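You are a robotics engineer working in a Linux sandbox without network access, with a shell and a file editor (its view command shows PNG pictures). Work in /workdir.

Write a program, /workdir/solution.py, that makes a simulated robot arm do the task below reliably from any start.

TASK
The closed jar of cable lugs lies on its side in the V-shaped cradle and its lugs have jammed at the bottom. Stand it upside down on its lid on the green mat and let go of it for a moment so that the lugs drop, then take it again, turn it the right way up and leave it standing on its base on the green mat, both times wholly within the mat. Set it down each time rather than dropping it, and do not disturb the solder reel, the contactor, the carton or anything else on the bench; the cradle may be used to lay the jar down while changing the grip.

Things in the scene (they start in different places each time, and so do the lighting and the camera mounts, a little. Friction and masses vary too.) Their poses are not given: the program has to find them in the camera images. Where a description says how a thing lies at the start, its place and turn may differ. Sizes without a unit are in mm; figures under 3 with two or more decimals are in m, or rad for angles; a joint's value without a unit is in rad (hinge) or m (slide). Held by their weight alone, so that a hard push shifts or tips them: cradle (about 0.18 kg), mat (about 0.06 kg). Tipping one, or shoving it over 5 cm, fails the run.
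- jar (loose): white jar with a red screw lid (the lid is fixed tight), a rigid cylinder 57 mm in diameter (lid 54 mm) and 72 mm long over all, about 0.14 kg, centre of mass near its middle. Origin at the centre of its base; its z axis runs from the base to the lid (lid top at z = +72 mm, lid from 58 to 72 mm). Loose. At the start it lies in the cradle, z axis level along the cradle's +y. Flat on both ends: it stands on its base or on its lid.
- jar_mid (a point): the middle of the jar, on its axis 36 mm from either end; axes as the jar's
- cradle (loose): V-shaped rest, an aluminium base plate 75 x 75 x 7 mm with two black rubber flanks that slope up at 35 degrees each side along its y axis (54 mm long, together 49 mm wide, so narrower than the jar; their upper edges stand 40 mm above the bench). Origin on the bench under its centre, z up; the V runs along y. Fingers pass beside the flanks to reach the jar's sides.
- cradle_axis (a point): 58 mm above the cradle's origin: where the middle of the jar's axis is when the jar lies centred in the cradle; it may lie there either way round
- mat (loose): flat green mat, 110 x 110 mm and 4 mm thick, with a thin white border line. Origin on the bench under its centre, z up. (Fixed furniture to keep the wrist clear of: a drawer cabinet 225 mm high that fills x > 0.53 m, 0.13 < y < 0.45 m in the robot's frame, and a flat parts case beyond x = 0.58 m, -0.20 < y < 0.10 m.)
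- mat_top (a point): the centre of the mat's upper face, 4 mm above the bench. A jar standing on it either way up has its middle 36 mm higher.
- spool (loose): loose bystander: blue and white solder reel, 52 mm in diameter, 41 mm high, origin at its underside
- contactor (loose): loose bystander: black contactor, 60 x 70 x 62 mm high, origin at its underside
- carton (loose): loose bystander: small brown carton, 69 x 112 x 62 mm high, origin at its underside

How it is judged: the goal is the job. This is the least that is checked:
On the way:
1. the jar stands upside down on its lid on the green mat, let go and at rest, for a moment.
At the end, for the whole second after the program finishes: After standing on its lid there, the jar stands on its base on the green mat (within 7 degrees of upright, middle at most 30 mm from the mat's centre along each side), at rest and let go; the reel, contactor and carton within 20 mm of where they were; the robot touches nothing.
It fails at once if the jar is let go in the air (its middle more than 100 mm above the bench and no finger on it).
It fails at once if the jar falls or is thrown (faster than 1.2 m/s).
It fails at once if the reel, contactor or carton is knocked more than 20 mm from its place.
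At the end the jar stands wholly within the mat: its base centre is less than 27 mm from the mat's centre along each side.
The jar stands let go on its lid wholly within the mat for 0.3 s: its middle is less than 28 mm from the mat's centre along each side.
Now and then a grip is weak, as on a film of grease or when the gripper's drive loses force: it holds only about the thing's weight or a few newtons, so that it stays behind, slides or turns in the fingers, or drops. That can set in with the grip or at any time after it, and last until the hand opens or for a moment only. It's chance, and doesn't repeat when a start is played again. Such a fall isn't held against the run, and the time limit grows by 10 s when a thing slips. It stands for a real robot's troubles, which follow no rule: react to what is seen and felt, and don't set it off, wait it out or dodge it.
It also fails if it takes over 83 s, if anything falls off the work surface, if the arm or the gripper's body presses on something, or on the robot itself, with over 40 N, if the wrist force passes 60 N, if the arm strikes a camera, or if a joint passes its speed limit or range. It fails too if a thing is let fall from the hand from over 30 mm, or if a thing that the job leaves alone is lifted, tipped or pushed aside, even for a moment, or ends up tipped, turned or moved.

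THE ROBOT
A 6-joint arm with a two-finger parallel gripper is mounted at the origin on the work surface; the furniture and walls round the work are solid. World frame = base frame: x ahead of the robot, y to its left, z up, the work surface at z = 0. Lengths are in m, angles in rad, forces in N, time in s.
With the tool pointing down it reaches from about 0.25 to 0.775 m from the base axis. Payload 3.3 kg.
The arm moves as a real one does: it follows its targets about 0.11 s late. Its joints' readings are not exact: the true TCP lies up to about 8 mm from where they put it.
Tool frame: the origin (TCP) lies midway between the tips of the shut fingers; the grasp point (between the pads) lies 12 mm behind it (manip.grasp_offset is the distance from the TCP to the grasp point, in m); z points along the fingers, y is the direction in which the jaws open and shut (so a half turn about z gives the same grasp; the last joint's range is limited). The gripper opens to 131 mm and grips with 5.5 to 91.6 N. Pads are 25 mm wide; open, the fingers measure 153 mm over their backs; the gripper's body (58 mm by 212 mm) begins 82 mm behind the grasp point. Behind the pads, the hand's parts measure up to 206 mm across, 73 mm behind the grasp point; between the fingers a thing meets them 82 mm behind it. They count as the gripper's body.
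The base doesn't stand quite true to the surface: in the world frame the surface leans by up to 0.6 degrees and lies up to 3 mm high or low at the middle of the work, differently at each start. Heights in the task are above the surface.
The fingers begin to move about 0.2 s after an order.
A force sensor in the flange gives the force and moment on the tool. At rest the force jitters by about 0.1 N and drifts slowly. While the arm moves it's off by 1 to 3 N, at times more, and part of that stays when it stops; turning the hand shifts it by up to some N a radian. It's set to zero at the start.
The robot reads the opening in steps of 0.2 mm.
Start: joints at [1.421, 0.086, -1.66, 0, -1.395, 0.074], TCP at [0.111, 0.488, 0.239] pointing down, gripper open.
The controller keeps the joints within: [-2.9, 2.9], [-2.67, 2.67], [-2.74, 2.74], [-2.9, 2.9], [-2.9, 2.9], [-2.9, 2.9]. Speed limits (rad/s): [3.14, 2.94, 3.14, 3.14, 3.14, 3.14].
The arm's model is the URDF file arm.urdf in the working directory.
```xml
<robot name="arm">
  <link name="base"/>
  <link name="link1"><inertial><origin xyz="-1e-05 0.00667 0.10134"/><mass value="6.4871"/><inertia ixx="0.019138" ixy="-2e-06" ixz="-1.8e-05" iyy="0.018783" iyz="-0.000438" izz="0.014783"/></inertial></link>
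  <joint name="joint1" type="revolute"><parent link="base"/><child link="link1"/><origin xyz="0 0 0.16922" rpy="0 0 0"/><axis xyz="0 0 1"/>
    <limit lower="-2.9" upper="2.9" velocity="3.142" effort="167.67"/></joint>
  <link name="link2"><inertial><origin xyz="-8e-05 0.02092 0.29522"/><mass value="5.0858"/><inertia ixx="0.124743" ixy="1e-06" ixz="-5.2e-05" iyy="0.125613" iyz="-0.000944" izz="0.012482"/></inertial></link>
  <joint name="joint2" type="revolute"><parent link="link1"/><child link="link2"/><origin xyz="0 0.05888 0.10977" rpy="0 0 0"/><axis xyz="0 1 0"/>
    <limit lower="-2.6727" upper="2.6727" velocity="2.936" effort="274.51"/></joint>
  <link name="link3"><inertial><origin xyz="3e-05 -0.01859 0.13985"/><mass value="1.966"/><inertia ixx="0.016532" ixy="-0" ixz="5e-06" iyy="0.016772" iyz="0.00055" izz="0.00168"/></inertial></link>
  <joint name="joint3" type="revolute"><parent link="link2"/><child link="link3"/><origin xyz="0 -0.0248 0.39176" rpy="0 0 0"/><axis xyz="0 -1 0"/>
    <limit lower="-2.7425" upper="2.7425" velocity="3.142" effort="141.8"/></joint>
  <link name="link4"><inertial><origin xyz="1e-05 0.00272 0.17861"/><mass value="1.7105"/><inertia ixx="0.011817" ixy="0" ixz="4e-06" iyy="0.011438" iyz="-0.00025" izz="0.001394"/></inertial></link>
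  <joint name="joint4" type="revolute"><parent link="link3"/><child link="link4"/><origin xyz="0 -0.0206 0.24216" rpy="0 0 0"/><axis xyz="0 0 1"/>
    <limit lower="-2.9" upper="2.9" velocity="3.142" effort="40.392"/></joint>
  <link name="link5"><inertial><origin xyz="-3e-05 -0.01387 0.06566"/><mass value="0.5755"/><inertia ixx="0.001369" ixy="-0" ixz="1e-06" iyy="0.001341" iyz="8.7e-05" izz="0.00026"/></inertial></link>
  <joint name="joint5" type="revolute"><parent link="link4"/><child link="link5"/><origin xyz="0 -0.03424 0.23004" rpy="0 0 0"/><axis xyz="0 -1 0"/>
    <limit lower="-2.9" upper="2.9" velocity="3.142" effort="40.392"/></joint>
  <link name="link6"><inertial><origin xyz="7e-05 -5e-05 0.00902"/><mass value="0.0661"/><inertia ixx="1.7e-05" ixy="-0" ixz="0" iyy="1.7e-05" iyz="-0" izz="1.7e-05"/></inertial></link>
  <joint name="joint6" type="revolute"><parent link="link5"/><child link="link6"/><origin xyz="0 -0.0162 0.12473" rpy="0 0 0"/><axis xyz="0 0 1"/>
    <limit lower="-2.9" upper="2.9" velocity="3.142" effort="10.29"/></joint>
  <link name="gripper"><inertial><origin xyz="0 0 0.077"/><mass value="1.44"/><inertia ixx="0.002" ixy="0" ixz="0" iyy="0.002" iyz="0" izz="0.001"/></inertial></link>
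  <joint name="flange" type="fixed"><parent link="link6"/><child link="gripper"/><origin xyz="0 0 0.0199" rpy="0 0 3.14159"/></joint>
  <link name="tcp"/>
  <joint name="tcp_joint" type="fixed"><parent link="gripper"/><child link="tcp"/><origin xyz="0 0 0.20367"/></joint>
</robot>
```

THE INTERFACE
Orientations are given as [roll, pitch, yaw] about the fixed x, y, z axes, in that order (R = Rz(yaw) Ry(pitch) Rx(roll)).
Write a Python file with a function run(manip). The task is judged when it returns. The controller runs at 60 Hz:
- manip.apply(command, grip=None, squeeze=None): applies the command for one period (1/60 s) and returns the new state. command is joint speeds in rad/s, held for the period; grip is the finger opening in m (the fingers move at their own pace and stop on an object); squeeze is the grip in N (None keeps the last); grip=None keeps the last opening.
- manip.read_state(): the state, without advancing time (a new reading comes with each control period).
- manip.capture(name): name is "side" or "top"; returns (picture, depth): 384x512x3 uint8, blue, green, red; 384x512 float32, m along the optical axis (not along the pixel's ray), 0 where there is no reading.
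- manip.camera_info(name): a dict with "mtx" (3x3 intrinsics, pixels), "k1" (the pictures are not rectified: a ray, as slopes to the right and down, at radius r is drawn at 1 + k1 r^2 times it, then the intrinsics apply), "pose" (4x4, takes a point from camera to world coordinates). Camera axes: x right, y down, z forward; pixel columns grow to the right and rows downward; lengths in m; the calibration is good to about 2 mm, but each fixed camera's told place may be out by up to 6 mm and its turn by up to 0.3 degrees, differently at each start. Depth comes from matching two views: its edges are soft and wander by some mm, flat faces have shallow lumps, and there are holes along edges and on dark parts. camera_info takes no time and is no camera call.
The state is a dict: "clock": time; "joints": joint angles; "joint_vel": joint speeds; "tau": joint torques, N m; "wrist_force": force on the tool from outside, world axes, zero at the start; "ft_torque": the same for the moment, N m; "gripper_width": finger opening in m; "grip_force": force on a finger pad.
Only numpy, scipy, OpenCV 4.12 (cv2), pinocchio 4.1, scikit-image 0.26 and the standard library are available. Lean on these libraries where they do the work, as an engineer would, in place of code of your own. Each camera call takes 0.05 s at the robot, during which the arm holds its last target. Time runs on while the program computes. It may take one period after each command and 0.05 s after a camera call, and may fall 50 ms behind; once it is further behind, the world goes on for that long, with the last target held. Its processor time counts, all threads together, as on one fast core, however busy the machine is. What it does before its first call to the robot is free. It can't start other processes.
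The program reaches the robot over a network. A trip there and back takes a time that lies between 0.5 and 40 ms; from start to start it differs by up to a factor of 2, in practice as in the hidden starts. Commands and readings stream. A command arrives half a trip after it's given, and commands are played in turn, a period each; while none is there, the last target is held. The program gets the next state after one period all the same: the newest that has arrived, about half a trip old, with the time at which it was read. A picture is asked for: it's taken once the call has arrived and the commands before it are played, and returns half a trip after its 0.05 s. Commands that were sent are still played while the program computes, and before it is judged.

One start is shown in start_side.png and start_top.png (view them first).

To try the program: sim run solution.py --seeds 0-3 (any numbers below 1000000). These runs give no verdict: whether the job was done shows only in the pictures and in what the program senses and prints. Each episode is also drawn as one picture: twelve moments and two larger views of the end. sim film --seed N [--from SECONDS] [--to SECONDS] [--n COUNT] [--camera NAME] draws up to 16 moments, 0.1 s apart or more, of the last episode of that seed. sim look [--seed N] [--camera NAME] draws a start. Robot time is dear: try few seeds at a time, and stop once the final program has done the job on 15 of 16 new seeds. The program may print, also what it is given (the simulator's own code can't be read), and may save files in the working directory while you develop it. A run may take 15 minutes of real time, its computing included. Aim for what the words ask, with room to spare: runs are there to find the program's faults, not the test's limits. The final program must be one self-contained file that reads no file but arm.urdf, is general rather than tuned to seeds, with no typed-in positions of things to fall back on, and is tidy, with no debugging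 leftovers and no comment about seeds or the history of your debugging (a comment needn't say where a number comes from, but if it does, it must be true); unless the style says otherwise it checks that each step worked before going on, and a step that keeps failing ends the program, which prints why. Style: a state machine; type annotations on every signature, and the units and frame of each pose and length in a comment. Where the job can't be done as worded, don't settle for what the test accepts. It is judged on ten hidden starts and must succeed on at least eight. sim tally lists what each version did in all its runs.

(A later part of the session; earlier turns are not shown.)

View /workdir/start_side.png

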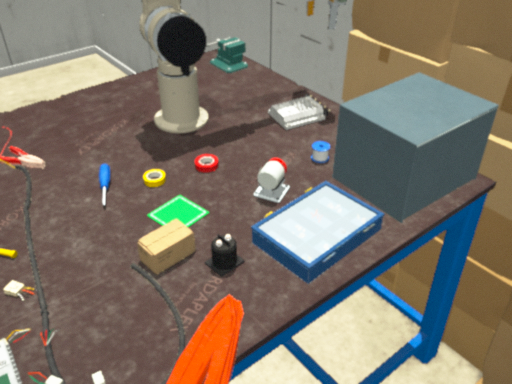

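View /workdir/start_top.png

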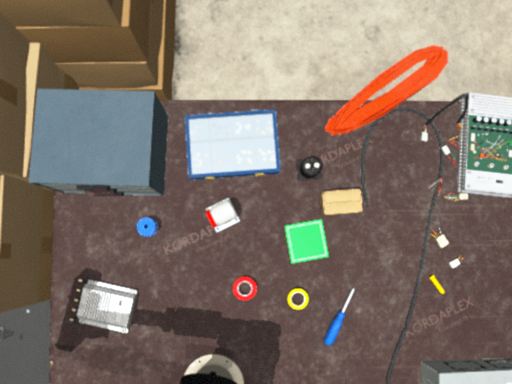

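```bash
cd /workdir; cat > solution.py <<'E'
"""Stand a jar on its lid on the mat, then on its base.

The hand takes the jar across its sides at a slant, so one carry turns it a quarter turn:
cradle -> on its lid on the mat -> cradle -> on its base on the mat. Each carry is chosen
from the jar's pose as last seen, so the same states also recover from a slip or a drop.

Units are m, rad, s and N unless a comment says otherwise. Frames:
  bench  the robot's base frame as the top camera sees it, levelled so that the bench is z = 0
  hand   origin at the grasp point, z along the fingers, y along the jaws' travel
  image  (column, row) in pixels
"""
from __future__ import annotations

import itertools
from collections import Counter
from dataclasses import dataclass
from enum import Enum, auto
from typing import Any, Callable, Iterator

import cv2
import numpy as np
import pinocchio as pin
from scipy import ndimage
from scipy.optimize import least_squares
from scipy.spatial.transform import Rotation
from scipy.special import expit

Array = np.ndarray
RobotState = dict[str, Any]
cv2.setNumThreads(1)

UP = np.array([0.0, 0.0, 1.0])  # bench frame
RATE = 60.0  # Hz, of the controller
REACH = (0.22, 0.80)  # m from the base axis: the ring in which things are looked for

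# The things, m.
JAR_RADIUS, LID_RADIUS = 0.0285, 0.027
JAR_HALF_LENGTH = 0.036
LID_START = 0.022  # along the jar's axis from its middle
JAR_BOUND = 0.046  # radius of the ball round the jar
MAT_SIZE, MAT_HEIGHT = 0.110, 0.004
MAT_TOLERANCE = 0.020  # jar's middle from the mat's centre, along each side
PLATE_SIZE, PLATE_HEIGHT = 0.075, 0.007  # the cradle's base plate
FLANK_SIZE, FLANK_HEIGHT = (0.054, 0.049), 0.040  # along and across the V; upper edges
CRADLE_AXIS_HEIGHT = 0.058

# The grip.
OPENINGS = (0.100, 0.078)  # m, round the jar; the narrow one is for tight spots
SHUT = 0.040  # m, opening asked for when gripping
HELD_WIDTHS = (0.051, 0.061)  # m, openings that mean the jar is between the pads
SQUEEZE = 35.0  # N
GRIP_DEPTH = 0.004  # m, the jar's middle lies this far behind the grasp point
MAX_TILT = np.radians(78)  # of the fingers from straight down

# The moves.
PICK_HOVER, PLACE_HOVER = 0.075, 0.030  # m above the pose of gripping, of letting go
TOUCH_RANGE = 0.007  # m above and below the expected touch-down that is felt through
MIN_CLEARANCE, GOOD_CLEARANCE = 0.006, 0.035  # m between the robot and the scene
JOINT_LIMITS = np.array([2.8, 2.55, 2.62, 2.8, 2.15, 2.8])  # rad; 5 keeps hand off forearm
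JOINT_SPEEDS = np.array([1.1, 1.1, 1.3, 1.7, 1.7, 2.0])  # rad/s
FREE_SPEED, CARRY_SPEED, NEAR_SPEED, TOUCH_SPEED = 0.45, 0.22, 0.12, 0.012  # m/s
TOUCH_FORCE, BUMP_FORCE, CRASH_FORCE = 3.0, 10.0, 25.0  # N, change during a move

MAX_SETBACKS = 4  # of one state, between two steps of progress


# ---------------------------------------------------------------- geometry

def unit(vector: Array) -> Array:
    return vector / np.linalg.norm(vector)


def wrap(angle: Any) -> Any:
    return (angle + np.pi) % (2 * np.pi) - np.pi


def ramp(value: Array, zero: float, one: float) -> Array:
    return np.clip((value - zero) / (one - zero), 0.0, 1.0)


def grown(mask: Array, pixels: int) -> Array:
    disc = cv2.getStructuringElement(cv2.MORPH_ELLIPSE, (2 * pixels + 1,) * 2)
    return cv2.dilate(mask.astype(np.uint8), disc) > 0


def transformed(pose: pin.SE3, points: Array) -> Array:
    return points @ pose.rotation.T + pose.translation


def across(axis: Array) -> Array:
    """Two unit vectors (rows) square to `axis` and to each other."""
    first = unit(np.cross(axis, np.eye(3)[np.argmin(np.abs(axis))]))
    return np.array([first, np.cross(axis, first)])


def hand_rotation(heading: float, tilt: float) -> Array:
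    """Hand -> bench: jaws level, fingers `tilt` from straight down in the plane of `heading`."""
    return pin.rpy.rpyToMatrix(0.0, np.pi + tilt, heading)


def hand_parts(opening: float) -> list[Array]:
    """The corners (m, hand frame) of the gripper's body, its fingers and their carriers."""
    def block(front: float, back: float, half_x: tuple[float, float], y: tuple[float, float]) -> Array:
        return np.array([(sign * half, side, z) for z, half in zip((front, back), half_x)
                         for sign in (-1, 1) for side in y])

    parts = [block(-0.082, -0.192, (0.024, 0.029), (-0.105, 0.105))]
    for sign in (-1, 1):
        pad = sign * opening / 2
        parts.append(block(0.0115, -0.073, (0.0125, 0.0125), (pad, pad + sign * 0.011)))
        parts.append(block(-0.073, -0.082, (0.018, 0.018), (pad, pad + sign * 0.0375)))
    return parts


def hand_skin(opening: float) -> Array:
    """Points (m, hand frame) on the outside of the gripper, at most 15 mm apart."""
    skin = []
    for corners in hand_parts(opening):
        cube = corners.reshape(2, 2, 2, 3)
        counts = [int(np.ptp(corners[:, axis]) / 0.015) + 2 for axis in (2, 0, 1)]
        solid = ndimage.zoom(cube, [count / 2 for count in counts] + [1], order=1, mode="nearest")
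        outside = np.ones(counts, bool)
        outside[1:-1, 1:-1, 1:-1] = False
        skin.append(solid[outside])
    return np.vstack(skin)


@dataclass
class Jar:
    middle: Array  # m, bench frame (hand frame where so noted)
    axis: Array  # unit vector from the base to the lid, same frame

    def moved(self, pose: pin.SE3) -> Jar:
        return Jar(transformed(pose, self.middle), pose.rotation @ self.axis)

    def distance(self, points: Array) -> Array:
        """Signed distance (m) of points from the jar's surface."""
        along = (points - self.middle) @ self.axis
        radial = np.linalg.norm(points - self.middle - along[..., None] * self.axis, axis=-1)
        return np.maximum(radial - JAR_RADIUS, np.abs(along) - JAR_HALF_LENGTH)

    def lowest(self) -> float:
        """Height (m, bench frame) of the jar's lowest point."""
        upright = min(abs(self.axis[2]), 1.0)
        return self.middle[2] - JAR_HALF_LENGTH * upright - JAR_RADIUS * np.sqrt(1 - upright ** 2)


@dataclass
class Square:
    """The mat, or the cradle's plate."""
    centre: Array  # m, (x, y) in the bench frame
    heading: float  # rad about the bench's z, of one side; for the cradle, of the V

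    def offset(self, point: Array) -> Array:
        """Where a bench-frame point lies (m) along and across the heading."""
        return (pin.rpy.rpyToMatrix(0.0, 0.0, -self.heading) @ [*(point[:2] - self.centre), 0.0])[:2]


class Rest(Enum):
    """A way to set the jar down."""
    ON_LID = "on its lid on the mat"
    ON_BASE = "on its base on the mat"
    IN_CRADLE = "in the cradle"


# ---------------------------------------------------------------- seeing

class Camera:
    def __init__(self, name: str, info: dict[str, Any]) -> None:
        self.name = name
        self.matrix = np.array(info["mtx"], float)
        self.k1 = float(info["k1"])
        self.pose = pin.SE3(np.array(info["pose"], float))  # camera -> bench
        pixels = np.dstack(np.meshgrid(np.arange(512.0), np.arange(384.0)))
        slopes = cv2.undistortPoints(pixels.reshape(-1, 1, 2), self.matrix, np.array([self.k1, 0, 0, 0]))
        self.rays = np.dstack([slopes.reshape(384, 512, 2), np.ones((384, 512))])  # camera frame

    def depth_of(self, points: Array) -> Array:
        """Distance (m) of bench-frame points along the optical axis."""
        return (points - self.pose.translation) @ self.pose.rotation[:, 2]

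    def project(self, points: Array) -> Array:
        """Bench frame (m) -> image."""
        local = (points - self.pose.translation) @ self.pose.rotation
        slopes = local[..., :2] / local[..., 2:]
        slopes = slopes * (1 + self.k1 * (slopes ** 2).sum(-1, keepdims=True))
        return slopes * np.diag(self.matrix)[:2] + self.matrix[:2, 2]

    def points(self, depth: Array) -> Array:
        """The point (m, bench frame) seen in each pixel."""
        return transformed(self.pose, self.rays * depth[..., None])

    def plan_view(self, image: Array, centre: Array, height: float, half: float, step: float) -> Array:
        """`image` redrawn on the level plane at `height`: columns along x, rows along y,
        `step` m a pixel, `half` m each way from `centre` (bench frame)."""
        ticks = np.arange(-round(half / step), round(half / step) + 1) * step
        x, y = np.meshgrid(centre[0] + ticks, centre[1] + ticks)
        where = self.project(np.dstack([x, y, np.full_like(x, height)])).astype(np.float32)
        return cv2.remap(image.astype(np.float32), where, None, cv2.INTER_LINEAR)

    def outline(self, parts: list[Array]) -> Array:
        """Mask of the convex bodies with the given corners (m, bench frame)."""
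        mask = np.zeros(self.rays.shape[:2], np.uint8)
        for corners in parts:
            hull = cv2.convexHull(np.round(16 * self.project(corners)).astype(np.int32))
            cv2.fillConvexPoly(mask, hull, 1, shift=4)
        return mask


class View:
    """One camera's picture, with how red, white and green (0 to 1) each pixel is."""

    def __init__(self, camera: Camera, picture: Array, depth: Array) -> None:
        self.camera = camera
        self.depth = depth  # m along the optical axis, 0 in holes
        blue, green, red = cv2.split(picture.astype(np.float32) + 1)
        least, most = np.minimum(np.minimum(blue, green), red), np.maximum(np.maximum(blue, green), red)
        bench = float(np.median(least[128:320:4, 96:352:4]))  # the bench fills the picture's middle
        self.grey = green / bench
        self.red = ramp((red - green - np.abs(green - blue)) / red, 0.3, 0.65)
        self.white = ramp(least / bench, 1.25, 1.65) * ramp(least / most, 0.58, 0.72)
        self.green = ramp((green - red) / green, 0.08, 0.25) * ramp((green - blue) / green, 0.05, 0.2)
        self.jar_colour = np.minimum(self.red + self.white, 1.0)


def within_reach(points: Array) -> Array:
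    radius = np.hypot(points[..., 0], points[..., 1])
    return (radius > REACH[0]) & (radius < REACH[1]) & (points[..., 0] > 0.1)


def level(view: View) -> Array:
    """Correct the camera's pose so that the bench lies at z = 0; returns the middle
    (m, bench frame) of the bench area used."""
    points = view.camera.points(view.depth)[::3, ::3]
    points = points[within_reach(points) & (np.abs(points[..., 2]) < 0.025)]
    for band in (0.015, 0.008, 0.006, 0.006):
        middle = points.mean(0)
        normal = np.linalg.eigh(np.cov(points.T))[1][:, 0]
        points = points[np.abs((points - middle) @ normal) < band]
    turn = Rotation.align_vectors([UP], [normal * np.sign(normal[2])])[0].as_matrix()
    target = middle * [1, 1, 0]
    view.camera.pose = pin.SE3(turn, target - turn @ middle) * view.camera.pose
    return target


def register(top: View, side: View, centre: Array) -> None:
    """Shift the side camera's pose so that both cameras see the bench's marks in one place."""
    half, step = 0.26, 0.002  # m
    plans, flat = [], True
    for view in (top, side):
        raised = grown(np.abs(view.camera.points(view.depth)[..., 2]) * (view.depth > 0) > 0.015, 3)
        flat = flat & (view.camera.plan_view(~raised, centre, 0.0, half, step) > 0.99)
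        plan = view.camera.plan_view(view.grey, centre, 0.0, half, step).clip(0.6, 1.5)
        plans.append(cv2.GaussianBlur(plan, (0, 0), 1.5) - cv2.GaussianBlur(plan, (0, 0), 6))
    margin = 12  # pixels of search
    inner = np.s_[margin:-margin, margin:-margin]
    score = cv2.matchTemplate(plans[0] * flat, (plans[1] * flat)[inner], cv2.TM_CCORR)
    fine = cv2.resize(score, None, fx=5, fy=5, interpolation=cv2.INTER_CUBIC)
    shift = ((np.array(cv2.minMaxLoc(fine)[3]) - 2) / 5 - margin) * step
    side.camera.pose = pin.SE3(np.eye(3), np.array([*shift, 0.0])) * side.camera.pose


def find_mat(top: View) -> Square | None:
    """The mat, if its whole outline shows."""
    points = top.camera.points(top.depth)
    green = (top.green > 0.5) & within_reach(points) & (np.abs(points[..., 2]) < 0.02)
    if green.sum() < 300:
        return None
    near, half, step = np.median(points[green], 0), 0.11, 0.001  # m
    plan = top.camera.plan_view(top.green, near, MAT_HEIGHT, half, step) > 0.5
    plan = cv2.morphologyEx(plan.astype(np.uint8), cv2.MORPH_OPEN, np.ones((3, 3), np.uint8))
    if not plan.any():
        return None
    centre, sides, degrees = cv2.minAreaRect(cv2.findNonZero(plan))
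    if np.abs(np.array(sides) * step - MAT_SIZE).max() > 0.007:
        return None
    return Square(near[:2] + np.array(centre) * step - half, np.radians(degrees))


def find_empty_cradle(top: View, guess: Square) -> Square | None:
    """The cradle near `guess`, if it shows clearly as dark flanks on a bright plate."""
    half, step, size = 0.10, 0.00125, 77  # m, m, pixels of the pattern
    plan = top.camera.plan_view(top.grey.clip(0.6, 1.7), guess.centre, PLATE_HEIGHT, half, step)
    eye = top.camera.pose.translation
    parallax = (guess.centre - eye[:2]) * (0.9 * FLANK_HEIGHT - PLATE_HEIGHT) / eye[2]
    best, found = 0.7, None
    for heading in guess.heading + np.radians(np.arange(-30, 31, 2)):
        pattern = np.ones((size, size), np.float32)
        for shift, sides, shade in ((np.zeros(2), (PLATE_SIZE,) * 2, 1.7), (parallax, FLANK_SIZE, 0.6)):
            box = (tuple(size // 2 + shift / step), tuple(np.array(sides) / step - 1), np.degrees(heading))
            cv2.fillConvexPoly(pattern, np.round(16 * cv2.boxPoints(box)).astype(np.int32), shade, shift=4)
        scores = cv2.matchTemplate(plan, cv2.GaussianBlur(pattern, (0, 0), 1.5), cv2.TM_CCOEFF_NORMED)
        _, score, _, corner = cv2.minMaxLoc(scores)
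        if score > best:
            best, found = score, Square(guess.centre + (np.array(corner) + size // 2) * step - half, heading)
    return found


def hand_error(views: list[View], empty: list[View], parts: list[Array]) -> Array:
    """How far (m, bench frame) the hand is seen from where `parts` (corners, bench frame) put it.
    Its outline is where the depth is nearer than in the `empty` views of the scene."""
    steps = np.arange(7.0, -7.01, -0.25)  # pixels along the outline's normal, from outside
    rows, misses = [], []
    for index, (view, before) in enumerate(zip(views, empty)):
        camera, middle = view.camera, np.vstack(parts).mean(0)
        solid = ((view.depth == 0) | (before.depth - view.depth > 0.03)).astype(np.float32)
        solid = cv2.GaussianBlur(cv2.medianBlur(solid, 3), (0, 0), 0.7)
        model = cv2.GaussianBlur(camera.outline(parts).astype(np.float32), (0, 0), 1.0)
        row, column = np.nonzero(np.abs(model - 0.5) < 0.2)
        slope = np.stack([gradient[row, column] for gradient in np.gradient(model)[::-1]], 1)
        normal = -slope / (np.linalg.norm(slope, axis=1, keepdims=True) + 1e-9)
        edge = np.c_[column, row] + normal * (model[row, column, None] - 0.5) / 0.37
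        probes = edge[:, None] + steps[:, None] * normal[:, None]
        profile = ndimage.map_coordinates(solid, [probes[..., 1], probes[..., 0]], order=1, cval=1.0) > 0.5
        usable = ~profile[:, 0] & profile.any(1)
        jacobian = (camera.project(middle + 0.001 * np.eye(3)) - camera.project(middle)).T  # pixels/mm
        swelling = np.tile(np.eye(len(views))[index], (usable.sum(), 1))  # depth edges are soft
        rows.append(np.c_[normal[usable] @ jacobian, swelling])
        misses.append(steps[profile[usable].argmax(1)])
    design = np.vstack(rows + [0.3 * np.eye(3 + len(views))])
    miss = np.concatenate(misses + [np.zeros(3 + len(views))])
    fit = least_squares(lambda x: design @ x - miss, np.zeros(design.shape[1]), jac=lambda x: design.copy(),
                        loss="soft_l1", f_scale=0.7)
    return fit.x[:3] / 1000


class JarEvidence:
    """The pixels of one view round `near` (m, bench frame), to compare a drawn jar with."""

    ANGLES = np.linspace(0, 2 * np.pi, 28, endpoint=False)
    CIRCLE = np.c_[np.cos(ANGLES), np.sin(ANGLES)]

    def __init__(self, view: View, empty: View, hand: list[Array], near: Array) -> None:
        self.camera = camera = view.camera
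        points, distance = camera.points(view.depth), camera.depth_of(near)
        coloured = view.jar_colour > 0.1
        hidden = grown(camera.outline(hand), 2) & (view.red < 0.5)
        hidden |= grown((view.depth > 0) & (view.depth < distance - 0.06), 3)
        on_jar = (np.linalg.norm(points - near, axis=-1) < 0.055) & (points[..., 2] > 0.05)
        lookalike = (grown(empty.white > 0.3, 2) & (view.red < 0.5)) | (grown(empty.red > 0.3, 2) & (view.red > 0.1))
        usable = ~hidden & ~(coloured & lookalike & ~on_jar)
        row, column = np.nonzero(usable)
        radius = 0.07 * camera.matrix[0, 0] / distance  # pixels
        close = np.hypot(*(np.c_[column, row] - camera.project(near)).T) < radius
        row, column = row[close], column[close]
        self.extent = self.CIRCLE @ np.array([column, row])  # of each pixel in each direction
        self.red, self.colour = view.red[row, column], view.jar_colour[row, column]
        core = ~grown(view.jar_colour < 0.5, 2) & (view.depth > 0)
        self.points = points[row, column][core[row, column]]  # m, bench frame

    def drawn(self, jar: Jar) -> tuple[Array, Array]:
        """How much of each pixel shows the lid, and how much any part of the jar."""
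        rim, cover = self.CIRCLE @ across(jar.axis), []
        for radius, ends in ((JAR_RADIUS, (-JAR_HALF_LENGTH, LID_START)), (LID_RADIUS, (LID_START, JAR_HALF_LENGTH))):
            corners = self.camera.project(np.vstack([jar.middle + end * jar.axis + radius * rim for end in ends]))
            outside = (self.extent - (self.CIRCLE @ corners.T).max(1, keepdims=True)).max(0)
            cover.append(expit(-outside / 0.45))
        body, lid = cover
        facing = expit(30 * jar.axis @ unit(self.camera.pose.translation - jar.middle))
        return lid * (1 - body * (1 - facing)), np.minimum(body + lid, 1.0)

    def residuals(self, jar: Jar) -> Array:
        lid, whole = self.drawn(jar)
        return np.r_[lid - self.red, whole - self.colour, 0.6 * np.tanh(jar.distance(self.points) / 0.008)]


def fit_jar(views: list[View], empty: list[View], hand: list[Array], near: Array, axes: Array) -> Jar | None:
    """The jar whose drawing best matches the views, starting at `near` (m, bench frame) with
    the most likely of `axes`; None if too little of it shows or the match is poor."""
    def residuals(jar: Jar) -> Array:
        return np.concatenate([seen.residuals(jar) for seen in evidence])

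    def refined(start: Jar) -> tuple[float, Jar]:
        def varied(change: Array) -> Jar:
            return Jar(start.middle + 0.003 * change[:3], unit(start.axis + 0.1 * change[3:] @ sideways))

        sideways = across(start.axis)
        fit = least_squares(lambda change: np.r_[residuals(varied(change)), 0.1 * change], np.zeros(5),
                            ftol=3e-3, max_nfev=15)
        return fit.cost, varied(fit.x)

    evidence = [JarEvidence(view, before, hand, near) for view, before in zip(views, empty)]
    starts = sorted((Jar(near, axis) for axis in axes), key=lambda jar: np.square(residuals(jar)).sum())
    jar = min((refined(start) for start in starts[:2]), key=lambda fit: fit[0])[1]
    if np.linalg.norm(jar.middle - near) > 0.01:
        evidence = [JarEvidence(view, before, hand, jar.middle) for view, before in zip(views, empty)]
        jar = refined(jar)[1]

    right = wrong = 0.0  # pixels
    for seen in evidence:
        lid, whole = seen.drawn(jar)
        right += np.minimum(whole, seen.colour).sum()
        wrong += np.maximum(whole - seen.colour, 0).sum() + np.abs(lid - seen.red)[whole > 0.5].sum()
    gaps = np.abs(jar.distance(np.vstack([seen.points for seen in evidence])))
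    on_surface = (gaps < 0.008).sum()
    return jar if right > 200 and wrong < 0.2 * right and on_surface > 60 else None


def search_jar(views: list[View], empty: list[View], hand: list[Array]) -> Jar | None:
    """The jar, anywhere within reach: tries each raised blob of its colours in the top view."""
    top = views[0]
    points = top.camera.points(top.depth)
    raised = (top.jar_colour > 0.5) & within_reach(points) & (np.abs(points[..., 2] - 0.085) < 0.045)
    if top is not empty[0]:
        raised &= (empty[0].depth - top.depth > 0.015) | (np.abs(top.grey - empty[0].grey) > 0.5) | grown(empty[0].red > 0.5, 25)
    labels, count = ndimage.label(cv2.morphologyEx(raised.astype(np.uint8), cv2.MORPH_OPEN, np.ones((3, 3), np.uint8)))
    areas = np.bincount(labels.ravel())
    axes = np.vstack([UP, -UP] + [(np.cos(a), np.sin(a), 0.0) for a in np.radians(np.arange(0, 360, 30))])
    for label in sorted(range(1, count + 1), key=lambda label: abs(areas[label] - 450)):
        if 100 < areas[label] < 1000:
            near = np.median(points[labels == label], 0) - 0.024 * UP
            jar = fit_jar(views, empty, hand, near, axes)
            if jar is not None:
                return jar
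    return None


class Obstacles:
    """Distance to the things on the bench, from the top view, with the jar taken out."""

    ORIGIN = np.array([-0.1, -0.85, 0.0])  # m, bench frame
    STEP = 0.007  # m, a cell's side
    SHAPE = (160, 210, 44)

    def __init__(self, top: View, jar: Jar) -> None:
        points = top.camera.points(cv2.medianBlur(top.depth, 3))[top.depth > 0]
        points = points[(points[:, 2] > 0.012) & (points[:, 2] < 0.3)]
        on_jar = jar.distance(points * [1, 1, 0] + jar.middle[2] * UP) < 0.012
        points[on_jar, 2] = np.minimum(points[on_jar, 2], FLANK_HEIGHT)
        cells = np.round((points[:, :2] - self.ORIGIN[:2]) / self.STEP).astype(int)
        inside = ((cells >= 0) & (cells < self.SHAPE[:2])).all(1)
        heights = np.full(self.SHAPE[:2], -1.0)
        np.maximum.at(heights, tuple(cells[inside].T), points[inside, 2])
        free = np.arange(self.SHAPE[2]) * self.STEP > ndimage.grey_closing(heights, 3)[..., None] + self.STEP / 2
        self.field = ndimage.distance_transform_edt(free, self.STEP)

    def distance(self, points: Array) -> Array:
        """Distance (m) of bench-frame points from the things, the bench and the robot's column."""
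        cells = ((points - self.ORIGIN) / self.STEP).T
        things = ndimage.map_coordinates(self.field, cells, order=1, mode="nearest")
        column = np.hypot(points[:, 0], points[:, 1]) - 0.15
        return np.minimum(np.minimum(things, column), points[:, 2])


# ---------------------------------------------------------------- planning

class Kinematics:
    """Poses are hand -> bench; joint vectors `q` are in rad."""

    def __init__(self, grasp_offset: float) -> None:
        self.model = pin.buildModelFromUrdf("arm.urdf")
        tcp = self.model.frames[self.model.getFrameId("tcp")]
        placement = tcp.placement * pin.SE3(np.eye(3), np.array([0.0, 0.0, -grasp_offset]))
        self.frame = self.model.addFrame(pin.Frame("hand", tcp.parentJoint, placement, pin.FrameType.OP_FRAME))
        self.data = self.model.createData()
        self.offset = np.zeros(3)  # m, bench frame: where the hand is seen less where its joints put it

    def pose(self, q: Array) -> pin.SE3:
        pin.framesForwardKinematics(self.model, self.data, q)
        hand = self.data.oMf[self.frame]
        return pin.SE3(hand.rotation, hand.translation + self.offset)

    def wrist_balls(self, q: Array) -> tuple[Array, Array]:
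        """Centres (m, bench frame) and radii (m) of balls that cover the wrist and forearm."""
        pin.forwardKinematics(self.model, self.data, q)
        fore, wrist = self.data.oMi[4], self.data.oMi[6]
        centres = np.vstack([transformed(wrist, np.outer([0.0, -0.045, -0.09, -0.125], UP)),
                             transformed(fore, np.outer([0.23, 0.16, 0.09, 0.02], UP))])
        return centres + self.offset, np.array([0.04, 0.04, 0.04, 0.055, 0.06, 0.055, 0.055, 0.055])

    def jacobian(self, q: Array) -> Array:
        return pin.computeFrameJacobian(self.model, self.data, q, self.frame, pin.LOCAL_WORLD_ALIGNED)

    def solve(self, pose: pin.SE3, near: Array | None = None) -> Array | None:
        """Joints within the limits for `pose`, close to `near` if that is given."""
        q = near
        if q is None:
            bearing = np.arctan2(pose.translation[1], pose.translation[0])
            heading = np.arctan2(-pose.rotation[0, 1], pose.rotation[1, 1])
            q = np.array([bearing, 0.3, -1.7, 0.0, -1.1, bearing - np.pi - heading])
        for _ in range(25):
            now = self.pose(q)
            error = np.r_[pose.translation - now.translation, pin.log3(pose.rotation @ now.rotation.T)]
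            if error @ error < 1e-9:
                q = wrap(q)
                fits = (np.abs(q) < JOINT_LIMITS).all() and q[2] < -0.35
                return q if fits and (near is None or np.abs(q - near).max() < 0.8) else None
            jacobian = self.jacobian(q)
            step = jacobian.T @ np.linalg.solve(jacobian @ jacobian.T + 1e-5 * np.eye(6), error)
            q = q + step * min(1.0, 0.5 / np.abs(step).max())
        return None

    def raised(self, q: Array, rise: float) -> Array | None:
        """Joints that put the hand `rise` m higher."""
        return self.solve(pin.SE3(np.eye(3), rise * UP) * self.pose(q), q)

    def path(self, stops: list[Array]) -> Array | None:
        """Joint vectors through `stops`. Between two stops the grasp point runs straight while
        the wrist's joints turn evenly, so that the wrist's singularity does no harm."""
        path = [stops[0]]
        for start, end in itertools.pairwise(stops):
            here, there = self.pose(start).translation, self.pose(end).translation
            count = int(max(np.linalg.norm(there - here) / 0.012, np.abs(end - start).max() / 0.06)) + 1
            for share in np.arange(1, count + 1) / count:
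                q = np.r_[path[-1][:3], (start + share * (end - start))[3:]]
                for _ in range(3):
                    error = here + share * (there - here) - self.pose(q).translation
                    q[:3] += np.linalg.solve(self.jacobian(q)[:3, :3], error)
                if np.abs(q - path[-1]).max() > 0.25 or (np.abs(q) > JOINT_LIMITS + 0.05).any():
                    return None
                path.append(q)
        return np.array(path)


@dataclass
class Stance:
    """The arm at a grip or at a set-down."""
    q: Array  # rad, joints with the jar on its support
    hover: Array  # rad, joints straight above that
    cost: float  # s, or their worth


@dataclass
class Plan:
    rest: Rest
    opening: float  # m
    pick: Stance
    approach: Array  # rad, joint path to the hover above the jar


class Planner:
    def __init__(self, kinematics: Kinematics, obstacles: Obstacles, cameras: list[Camera],
                 mat: Square, cradle: Square) -> None:
        self.kin, self.obstacles, self.cameras = kinematics, obstacles, cameras
        self.mat, self.cradle = mat, cradle
        self.skins = {opening: hand_skin(opening) for opening in OPENINGS}

    def clearance(self, q: Array, opening: float, standing: Jar | None = None) -> float:
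        """Least distance (m) of the hand and wrist from the scene and from a `standing` jar."""
        skin = transformed(self.kin.pose(q), self.skins[opening])
        centres, radii = self.kin.wrist_balls(q)
        least = min(self.obstacles.distance(skin).min(), (self.obstacles.distance(centres) - radii).min())
        return least if standing is None else min(least, standing.distance(skin).min())

    def hidden_share(self, q: Array) -> float:
        """How much the robot hides the grasp point's surroundings from the cameras, 0 to 1."""
        pose = self.kin.pose(q)
        spots = pose.translation + 0.025 * np.vstack([np.eye(3), -np.eye(3)])
        centres, radii = self.kin.wrist_balls(q)
        shares = []
        for camera in self.cameras:
            sight = unit(camera.pose.translation - pose.translation)
            rays = spots[:, None] + np.arange(0.06, 0.7, 0.02)[:, None] * sight
            in_body = (np.abs(transformed(pose.inverse(), rays) - [0, 0, -0.137]) < [0.03, 0.106, 0.055]).all(-1)
            in_wrist = (np.linalg.norm(rays[:, :, None] - centres, axis=-1) < radii).any(-1)
            shares.append((in_body | in_wrist).any(1).mean())
        return float(np.mean(shares) + np.prod(shares)) / 2

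    def stance(self, pose: pin.SE3, rise: float, opening: float) -> Stance | None:
        q = self.kin.solve(pose)
        hover = None if q is None else self.kin.raised(q, rise)
        if hover is None or np.abs(hover - q)[3:].max() > 0.35:
            return None
        clearance = self.clearance(q, opening)
        if clearance < MIN_CLEARANCE:
            return None
        tilt = np.arccos(np.clip(-pose.rotation[2, 2], -1, 1))
        crowding = max(0.0, 1 - clearance / GOOD_CLEARANCE)
        strain = ramp((np.abs(q) - JOINT_LIMITS).max(), -0.25, 0.0) + ramp(abs(q[4]), 0.45, 0.0)
        return Stance(q, hover, 12 * crowding ** 2 + 3 * max(0.0, tilt - 0.8) + 2 * strain + 4 * self.hidden_share(q))

    def target(self, rest: Rest) -> Array:
        """The jar's middle (m, bench frame) when it rests there."""
        if rest is Rest.IN_CRADLE:
            return np.array([*self.cradle.centre, CRADLE_AXIS_HEIGHT])
        return np.array([*self.mat.centre, MAT_HEIGHT + JAR_HALF_LENGTH])

    def set_down_poses(self, held: Jar, rest: Rest, headings: Array) -> Iterator[pin.SE3]:
        """Hand poses that bring the `held` jar (hand frame) to `rest`; `headings` are for the mat."""
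        if rest is Rest.IN_CRADLE:
            headings, leans = self.cradle.heading + np.array([0, np.pi]), [np.pi / 2, -np.pi / 2]
        else:
            leans = [np.pi if rest is Rest.ON_LID else 0.0]
        for heading, lean in itertools.product(headings, leans):
            tilt = wrap(lean - np.pi - np.arctan2(held.axis[0], held.axis[2]))
            if abs(tilt) <= MAX_TILT:
                rotation = hand_rotation(heading, tilt)
                yield pin.SE3(rotation, self.target(rest) - rotation @ held.middle)

    def set_downs(self, held: Jar, rest: Rest, opening: float) -> list[Stance]:
        poses = self.set_down_poses(held, rest, np.radians(np.arange(0, 360, 22.5)))
        return [stance for pose in poses if (stance := self.stance(pose, PLACE_HOVER, opening))]

    @staticmethod
    def grips(jar: Jar) -> Iterator[pin.SE3]:
        """Hand poses with level jaws across the jar."""
        if abs(jar.axis[2]) > 0.99:
            headings = np.radians(np.arange(0, 360, 22.5))
        else:
            headings = np.arctan2(jar.axis[1], jar.axis[0]) + np.array([0, np.pi])
        for heading, degrees, sign in itertools.product(headings, (15, 25, 35, 45, 55, 65, 75), (-1, 1)):
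            rotation = hand_rotation(heading, sign * np.radians(degrees))
            yield pin.SE3(rotation, jar.middle + GRIP_DEPTH * rotation[:, 2])

    @staticmethod
    def travel(start: Array, end: Array) -> float:
        """Least time (s) between two joint vectors."""
        return float((np.abs(end - start) / JOINT_SPEEDS).max())

    def route(self, start: Array, end: Array, opening: float, held: Jar | None = None,
              standing: Jar | None = None) -> Array | None:
        """The lowest clear joint path up, across and down, with a `held` jar (hand frame) or
        past a `standing` one (bench frame)."""
        def room(q: Array) -> float:
            least = self.clearance(q, opening, standing)
            if held is None:
                return least
            middle = transformed(self.kin.pose(q), held.middle)
            return min(least, self.obstacles.distance(middle[None])[0] - JAR_BOUND + 0.005)

        heights = [self.kin.pose(q).translation[2] for q in (start, end)]
        for cruise in (0.105, 0.125, 0.15, 0.19, 0.25, 0.33):  # m, of the grasp point
            tops = [self.kin.raised(q, max(0.0, cruise - height)) for q, height in zip((start, end), heights)]
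            crossing = None if tops[0] is None or tops[1] is None else self.kin.path(tops)
            if crossing is None:
                continue
            needed = np.clip(min(room(tops[0]), room(tops[1])) - 0.002, 0.012, 0.022)
            if all(room(q) > needed for q in crossing):
                return self.kin.path([start, *tops, end])
        return None

    def carry(self, start: Array, held: Jar, rest: Rest, opening: float) -> Array | None:
        """Joint path that takes the `held` jar (hand frame) to the hover above `rest`."""
        stances = sorted(self.set_downs(held, rest, opening), key=lambda s: s.cost + self.travel(start, s.hover))
        paths = (self.route(start, stance.hover, opening, held=held) for stance in stances[:5])
        return next((path for path in paths if path is not None), None)

    def plan(self, start: Array, jar: Jar, rest: Rest) -> Plan | None:
        """The cheapest grip from which the jar can be brought to `rest`."""
        for opening in OPENINGS:
            options, set_downs = [], {}
            for pose in self.grips(jar):
                held = jar.moved(pose.inverse())
                slant = round(float(np.arctan2(held.axis[0], held.axis[2])), 2)
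                if slant not in set_downs:
                    set_downs[slant] = self.set_downs(held, rest, opening)
                if set_downs[slant] and (pick := self.stance(pose, PICK_HOVER, opening)):
                    onward = min(put.cost + self.travel(pick.q, put.q) for put in set_downs[slant])
                    options.append((self.travel(start, pick.hover) + pick.cost + onward, pick, held))
            for _, pick, held in sorted(options, key=lambda option: option[0])[:6]:
                approach = self.route(start, pick.hover, opening, standing=jar)
                if approach is not None and self.carry(pick.q, held, rest, opening) is not None:
                    return Plan(rest, opening, pick, approach)
        return None


# ---------------------------------------------------------------- moving

class Arm:
    def __init__(self, manip: Any, kinematics: Kinematics) -> None:
        self.manip, self.kin = manip, kinematics
        self.state: RobotState = manip.read_state()
        self.target = np.array(self.state["joints"], float)  # rad, the controller's target

    def step(self, q: Array, **grip: float) -> None:
        self.state = self.manip.apply((q - self.target) * RATE, **grip)
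        self.target = q

    def wait(self, seconds: float) -> Array:
        """Hold still; returns the mean wrist force (N, bench axes) of the last 0.1 s."""
        forces = []
        for _ in range(round(seconds * RATE)):
            self.step(self.target)
            forces.append(self.state["wrist_force"])
        return np.mean(forces[-6:], 0)

    def pose(self) -> pin.SE3:
        """Hand -> bench, from the joints' readings."""
        return self.kin.pose(np.array(self.state["joints"]))

    def parts(self) -> list[Array]:
        """Corners (m, bench frame) of the gripper's parts."""
        return [transformed(self.pose(), part) for part in hand_parts(self.state["gripper_width"])]

    def holds_jar(self) -> bool:
        return HELD_WIDTHS[0] < self.state["gripper_width"] < HELD_WIDTHS[1]

    def set_fingers(self, opening: float) -> None:
        """Send the fingers towards `opening` (m) and wait until they stop."""
        self.step(self.target, grip=opening, squeeze=SQUEEZE)
        self.wait(0.3)
        for _ in range(15):
            before = self.state["gripper_width"]
            self.wait(0.1)
            if abs(self.state["gripper_width"] - before) < 0.0005:
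                break

    def follow(self, path: Array, speed: float, stop: Callable[[], bool], blend: float = 0.4) -> bool:
        """Run along a joint path at up to `speed` (m/s), smoothed over `blend` s.
        Returns False if `stop` ended the move."""
        places = np.array([self.kin.pose(q).translation for q in path])
        spans = np.maximum(np.linalg.norm(np.diff(places, axis=0), axis=1) / speed,
                           (np.abs(np.diff(path, axis=0)) / JOINT_SPEEDS).max(1))
        times = np.r_[0.0, np.cumsum(spans + 1e-6)]
        window = np.hanning(round(blend * RATE) + 2)[1:-1]
        ticks = np.arange(1 - len(window), times[-1] * RATE + len(window)) / RATE
        samples = np.stack([np.convolve(np.interp(ticks, times, joint), window / window.sum(), "valid")
                            for joint in path.T], 1)
        for q in samples:
            stride = q - self.target
            self.step(q)
            if stop():
                self.brake(stride)
                return False
        return True

    def brake(self, stride: Array) -> None:
        """Come to a stop from `stride` rad a period, within 12 rad/s^2."""
        count = int(np.abs(stride).max() * RATE ** 2 / 12)
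        for left in range(count, 0, -1):
            self.step(self.target + stride * left / (count + 1))

    def move(self, path: Array | None, speed: float, force_limit: float, carrying: bool = False) -> bool:
        """Follow `path` and settle. Returns False if there is no path, if the wrist force
        changes by `force_limit` (N), or if a carried jar leaves the fingers."""
        def bumped() -> bool:
            return bool(np.linalg.norm(self.state["wrist_force"] - force) > force_limit)

        if path is None:
            return False
        force = np.array(self.state["wrist_force"])
        arrived = self.follow(path, speed, lambda: bumped() or (carrying and not self.holds_jar()))
        if not arrived and bumped():
            self.give_way()
        self.wait(0.2)
        return arrived

    def give_way(self) -> None:
        """Take the target back to where the arm is, so that it presses no harder."""
        for q in np.linspace(self.target, self.state["joints"], 7)[1:]:
            self.step(q)

    def line_to(self, q: Array | None) -> Array | None:
        return None if q is None else self.kin.path([self.target, q])

    def line_up(self, rise: float) -> Array | None:
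        return self.line_to(self.kin.raised(self.target, rise))

    def touch_down(self, depth: float) -> bool:
        """Creep down by at most `depth` (m); returns whether something pushed back."""
        def pushed() -> bool:
            lifts.append(self.state["wrist_force"][2] - force[2])
            return bool(np.mean(lifts[-3:]) > TOUCH_FORCE)

        path = self.line_up(-depth)
        if path is None:
            return False
        force, lifts = self.wait(0.12), [0.0, 0.0]
        touched = not self.follow(path, TOUCH_SPEED, pushed, blend=0.15)
        if touched:
            self.give_way()
        return touched


# ---------------------------------------------------------------- the job

class State(Enum):
    SURVEY = auto()  # find the mat, the jar, the cradle and the obstacles
    DECIDE = auto()  # from the jar's pose, choose its next rest and a grip
    APPROACH = auto()  # hover above the jar and check hand and jar
    GRIP = auto()
    CARRY = auto()
    ALIGN = auto()  # see how the jar sits in the hand and line it up above its rest
    SET_DOWN = auto()
    RELEASE = auto()  # let go, back off and see how the jar stands
    SEARCH = auto()  # take the arm out of view and find the jar again
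    DONE = auto()
    FAILED = auto()


class Job:
    empty: list[View]  # the scene at the start, without the arm
    planner: Planner
    plan: Plan
    rest: Rest  # where the jar is being taken
    jar: Jar  # bench frame, as last seen at rest
    held: Jar  # hand frame

    def __init__(self, manip: Any) -> None:
        self.manip = manip
        self.kin = Kinematics(manip.grasp_offset)
        self.cameras = [Camera(name, manip.camera_info(name)) for name in ("top", "side")]
        self.arm = Arm(manip, self.kin)
        self.lookout = self.arm.target  # rad, joints that keep the arm out of the pictures
        self.stood_on_lid = False
        self.setbacks: Counter[State] = Counter()
        self.state = State.SURVEY

    def run(self) -> None:
        handlers = {State.SURVEY: self.survey, State.DECIDE: self.decide, State.APPROACH: self.approach,
                    State.GRIP: self.grip, State.CARRY: self.carry, State.ALIGN: self.align,
                    State.SET_DOWN: self.set_down, State.RELEASE: self.release, State.SEARCH: self.search}
        while self.state in handlers:
            self.state = handlers[self.state]()

    def say(self, message: str) -> None:
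        print(f"{self.manip.read_state()['clock']:5.1f} s  {self.state.name}: {message}")

    def setback(self, why: str, then: State) -> State:
        self.setbacks[self.state] += 1
        if self.setbacks[self.state] > MAX_SETBACKS:
            self.say(f"giving up, this step keeps failing: {why}")
            return State.FAILED
        self.say(why)
        return then

    def look(self, shots: int = 1) -> list[View]:
        """Both cameras' views; depth and colour are averaged over `shots` pictures."""
        views = []
        for camera in self.cameras:
            pictures, depths = zip(*(self.manip.capture(camera.name) for _ in range(shots)))
            depth = np.sum(depths, 0) / np.maximum(np.count_nonzero(depths, 0), 1)
            views.append(View(camera, np.mean(pictures, 0), depth.astype(np.float32)))
        return views

    def look_at_hand(self) -> list[View]:
        """Take views, and correct the kinematics by where they show the hand."""
        views = self.look()
        for _ in range(2):
            self.kin.offset = self.kin.offset + hand_error(views, self.empty, self.arm.parts())
        return views

    def see_resting_jar(self, views: list[View], expected: Jar) -> Jar | None:
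        return fit_jar(views, self.empty, self.arm.parts(), expected.middle, np.array([expected.axis]))

    def see_held_jar(self) -> Jar | None:
        """The jar in the hand frame. It may have slid, or turned about the jaws' axis."""
        views, pose = self.look_at_hand(), self.arm.pose()
        turns = Rotation.from_rotvec(np.outer(np.radians(np.arange(0, 360, 30)), [0, 1, 0]))
        axes = turns.apply(self.held.axis) @ pose.rotation.T
        jar = fit_jar(views, self.empty, self.arm.parts(), self.held.moved(pose).middle, axes)
        if jar is None:
            return None
        held = jar.moved(pose.inverse())
        return Jar(held.middle, unit(held.axis * [1, 0, 1]))

    def update_supports(self, top: View) -> None:
        """Follow the mat and the cradle, which are loose, whenever they show clearly."""
        self.planner.mat = find_mat(top) or self.planner.mat
        self.planner.cradle = find_empty_cradle(top, self.planner.cradle) or self.planner.cradle

    def remember(self, jar: Jar) -> None:
        """Note the resting jar's pose, with a nearly upright or level axis made exact."""
        axis = jar.axis
        if abs(axis[2]) > np.cos(np.radians(12)):
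            axis = UP * np.sign(axis[2])
        elif abs(axis[2]) < np.sin(np.radians(8)):
            axis = unit(axis * [1, 1, 0])
        self.jar = Jar(jar.middle, axis)

    def survey(self) -> State:
        self.cameras = [Camera(camera.name, self.manip.camera_info(camera.name)) for camera in self.cameras]
        self.empty = top, side = self.look(shots=2)
        level(side)
        register(top, side, level(top))
        mat, jar = find_mat(top), search_jar(self.empty, self.empty, [])
        if mat is None or jar is None:
            return self.setback(f"the {'mat' if mat is None else 'jar'} is not to be seen", State.SURVEY)
        self.remember(jar)
        cradle = Square(jar.middle[:2], np.arctan2(jar.axis[1], jar.axis[0]))
        self.planner = Planner(self.kin, Obstacles(top, jar), self.cameras, mat, cradle)
        return State.DECIDE

    def decide(self) -> State:
        off_centre = np.abs(self.planner.mat.offset(self.jar.middle)).max()
        upright = self.jar.axis[2]
        if abs(upright) == 1 and off_centre < MAT_TOLERANCE:
            self.say(f"the jar stands on its {'base' if upright > 0 else 'lid'}, "
                     f"{1000 * off_centre:.0f} mm from the mat's centre")
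            if upright > 0 and self.stood_on_lid:
                return State.DONE
            if upright < 0 and not self.stood_on_lid:
                self.stood_on_lid = True
                self.setbacks.clear()
                self.arm.wait(0.5)
        wanted, sign = (Rest.ON_BASE, 1) if self.stood_on_lid else (Rest.ON_LID, -1)
        for rest in [Rest.IN_CRADLE] if sign * upright < -0.9 else [wanted, Rest.IN_CRADLE]:
            plan = self.planner.plan(self.arm.target, self.jar, rest)
            if plan is not None:
                self.plan, self.rest = plan, rest
                self.say(f"taking the jar at {np.round(self.jar.middle, 3)} to set it {rest.value}")
                return State.APPROACH
        return self.setback("no grip is clear of the surroundings and within reach", State.SEARCH)

    def approach(self) -> State:
        self.arm.step(self.arm.target, grip=self.plan.opening)
        if not self.arm.move(self.plan.approach, FREE_SPEED, CRASH_FORCE):
            return self.setback("the arm met something on its way", State.SEARCH)
        jar = self.see_resting_jar(self.look_at_hand(), self.jar)
        if jar is not None and np.linalg.norm(jar.middle - self.jar.middle) > 0.008:
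            self.remember(jar)
            return self.setback("the jar has moved", State.DECIDE)
        return State.GRIP

    def grip(self) -> State:
        rotation = self.kin.pose(self.plan.pick.q).rotation
        q = self.kin.solve(pin.SE3(rotation, self.jar.middle + GRIP_DEPTH * rotation[:, 2]), self.plan.pick.q)
        above = None if q is None else self.kin.raised(q, PICK_HOVER - 0.015)
        path = None if above is None else self.kin.path([self.arm.target, above, q])
        if not self.arm.move(path, NEAR_SPEED, BUMP_FORCE):
            return self.setback("the fingers did not get down beside the jar", State.SEARCH)
        self.arm.set_fingers(SHUT)
        if not self.arm.holds_jar():
            return self.setback("the fingers did not close on the jar", State.SEARCH)
        held = self.jar.moved(self.arm.pose().inverse())
        self.held = Jar(held.middle * [1, 0, 1], unit(held.axis * [1, 0, 1]))
        return State.CARRY

    def carry(self) -> State:
        for rest in dict.fromkeys([self.rest, Rest.IN_CRADLE, Rest.ON_LID, Rest.ON_BASE]):
            path = self.planner.carry(self.arm.target, self.held, rest, self.plan.opening)
            if path is not None:
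                self.rest = rest
                if self.arm.move(path, CARRY_SPEED, CRASH_FORCE, carrying=True):
                    return State.ALIGN
                if self.arm.holds_jar():
                    return self.setback("the arm met something on its way", State.CARRY)
                return self.setback("the jar slipped out of the fingers", State.SEARCH)
        return self.setback("there is no way to set the jar down as it is held", State.CARRY)

    def align(self) -> State:
        held = self.see_held_jar()
        if not self.arm.holds_jar():
            return self.setback("the jar slipped out of the fingers", State.SEARCH)
        if held is None:
            return self.setback("the jar is not to be seen in the hand", State.ALIGN)
        turned = np.arccos(np.clip(held.axis @ self.held.axis, -1, 1))
        self.held = Jar(held.middle, held.axis if turned > np.radians(5) else self.held.axis)
        now = self.arm.pose()
        heading = np.arctan2(-now.rotation[0, 1], now.rotation[1, 1])
        for pose in self.planner.set_down_poses(self.held, self.rest, np.array([heading])):
            if np.linalg.norm(pin.log3(now.rotation.T @ pose.rotation)) > np.radians(15):
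                continue
            q = self.kin.solve(pose, self.arm.target)
            if q is None or self.planner.clearance(q, self.plan.opening) < MIN_CLEARANCE / 2:
                continue
            stops = [self.arm.target, self.kin.raised(q, PLACE_HOVER - 0.008), self.kin.raised(q, TOUCH_RANGE)]
            if all(stop is not None for stop in stops):
                if self.arm.move(self.kin.path(stops), NEAR_SPEED / 2, BUMP_FORCE, carrying=True):
                    return State.SET_DOWN
                self.arm.move(self.arm.line_up(PLACE_HOVER / 2), NEAR_SPEED, CRASH_FORCE, carrying=True)
                return self.setback("the jar did not come down freely", State.ALIGN)
        return self.setback(f"the jar has turned by {np.degrees(turned):.0f} degrees in the fingers", State.CARRY)

    def set_down(self) -> State:
        touched = self.arm.touch_down(2 * TOUCH_RANGE)
        if not self.arm.holds_jar():
            return self.setback("the jar slipped out of the fingers", State.SEARCH)
        if touched:
            return State.RELEASE
        self.held = self.see_held_jar() or self.held
        gap = self.held.moved(self.arm.pose()).middle[2] - self.planner.target(self.rest)[2]
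        if gap < 0.004:
            self.say("the jar is down, though no touch was felt")
            return State.RELEASE
        return self.setback(f"the jar is still {1000 * gap:.0f} mm above its support", State.SET_DOWN)

    def release(self) -> State:
        expected = self.held.moved(self.arm.pose())
        self.arm.set_fingers(self.plan.opening)
        if self.arm.state["gripper_width"] < self.plan.opening - 0.008:
            return self.setback("the fingers did not open", State.RELEASE)
        if not self.arm.move(self.arm.line_up(PICK_HOVER), 1.5 * NEAR_SPEED, BUMP_FORCE):
            return self.setback("the hand did not come away freely", State.SEARCH)
        views = self.look()
        jar = self.see_resting_jar(views, expected)
        if jar is None or np.linalg.norm(jar.middle - expected.middle) > 0.015:
            return self.setback("the jar is not to be seen where it was let go", State.SEARCH)
        self.remember(jar)
        self.update_supports(views[0])
        return State.DECIDE

    def search(self) -> State:
        if self.planner.travel(self.arm.target, self.lookout) > 0.01:
            self.arm.set_fingers(self.plan.opening)
            rise = max(0.02, 0.16 - self.arm.pose().translation[2])
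            self.arm.move(self.arm.line_up(rise), 1.5 * NEAR_SPEED, BUMP_FORCE)
            if not self.arm.move(self.planner.route(self.arm.target, self.lookout, OPENINGS[0]), FREE_SPEED, CRASH_FORCE):
                self.say("the arm did not get out of view")
        jar = search_jar(self.look(), self.empty, self.arm.parts())
        if jar is None:
            self.arm.wait(0.5)
            return self.setback("the jar is nowhere to be seen", State.SEARCH)
        views = self.look()
        again = self.see_resting_jar(views, jar)
        if again is None or np.linalg.norm(again.middle - jar.middle) > 0.003:
            self.arm.wait(1.0)
            return self.setback("the jar is still moving", State.SEARCH)
        self.remember(again)
        self.update_supports(views[0])
        return State.DECIDE


def run(manip: Any) -> None:
    job = Job(manip)
    job.run()
    job.say("the job is done" if job.state is State.DONE else "the job is not done")
E
cat > off1.py <<'E'
import pickle,glob,time,sys,numpy as np,cv2
from solution import *
np.set_printoptions(precision=3,suppress=True,linewidth=200)
class Fake:
    grasp_offset=.0115
    def __init__(s,f): s.D=pickle.load(open(f,'rb'));s.n=0
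    def camera_info(s,n): return s.D[n+'_info']
    def capture(s,n): s.n+=1;return s.D[n][s.n%3]
    def read_state(s): return s.D['state']
    def apply(s,*a,**k): return s.D['state']
def overlay(cam,im,jar,half=30,z=4,parts=()):
    u,v=cam.project(jar.middle).astype(int);im=cv2.copyMakeBorder(im,99,99,99,99,0)
    a=cv2.resize(im[v+99-half:v+99+half,u+99-half:u+99+half],None,fx=z,fy=z,interpolation=2);rim=JarEvidence.CIRCLE@across(jar.axis)
    P=[(np.vstack([jar.middle+e*jar.axis+r*rim for e in es]),c) for r,es,c in((.0285,(-.036,.022),(255,0,0)),(.027,(.022,.036),(0,255,255)))]+[(p,(255,0,255)) for p in parts]
    for p,c in P:
        p=(cam.project(p)-[u-half,v-half]+.5)*z-.5;cv2.polylines(a,[cv2.convexHull(p.round().astype(np.int32))],True,c)
    return a
def tilt(j,q): R=j.kin.pose(q).rotation;return f"tilt{np.degrees(np.arccos(-R[2,2])):.0f} az{np.degrees(np.arctan2(-R[1,2],-R[0,2])):.0f} c{1000*j.planner.clearance(q,.1):.0f} h{j.planner.hidden_share(q):.2f} q5={q[4]:.1f}"
if __name__=="__main__":
  rows=[]
  for f in sorted(glob.glob('data/s??.pkl')):
    m=Fake(f);t=time.process_time();j=Job(m);r=j.survey();t1=time.process_time()-t
    if r is not State.DECIDE: print(f,r);continue
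    print(f,f"{t1:.2f}s",j.jar,j.planner.mat.centre,[c.pose.translation-m.D[c.name+'_info']['pose'][:3,3] for c in j.cameras])
    rows.append(np.hstack([overlay(c,m.D[c.name][0][0],j.jar,29) for c in j.cameras]))
    if len(sys.argv)>1:
      q=j.arm.target;jar=j.jar
      for rest in(Rest.ON_LID,Rest.IN_CRADLE,Rest.ON_BASE):
        t=time.process_time();p=j.planner.plan(q,jar,rest);t1=time.process_time()-t
        if p is None: print('   NO PLAN',rest);break
        held=jar.moved(j.kin.pose(p.pick.q).inverse());path=j.planner.carry(p.pick.q,held,rest,p.opening)
        put=j.kin.raised(path[-1],-PLACE_HOVER);j.remember(held.moved(j.kin.pose(put)));jar=j.jar;q=j.kin.raised(put,PICK_HOVER)
        print(f"    {t1:.2f}s",p.opening,tilt(j,p.pick.q),'->',tilt(j,put),'zmax %.3f'%max(j.kin.pose(x).translation[2] for x in path),'T %.1f %.1f'%(j.planner.travel(p.approach[0],p.approach[-1]),j.planner.travel(path[0],path[-1])))
  while len(rows)%4: rows.append(rows[0]*0)
  cv2.imwrite('m.png',np.vstack([np.hstack(rows[i:i+4]) for i in range(0,len(rows),4)]))
E
OMP_NUM_THREADS=1 OPENBLAS_NUM_THREADS=1 python3 off1.py p
```

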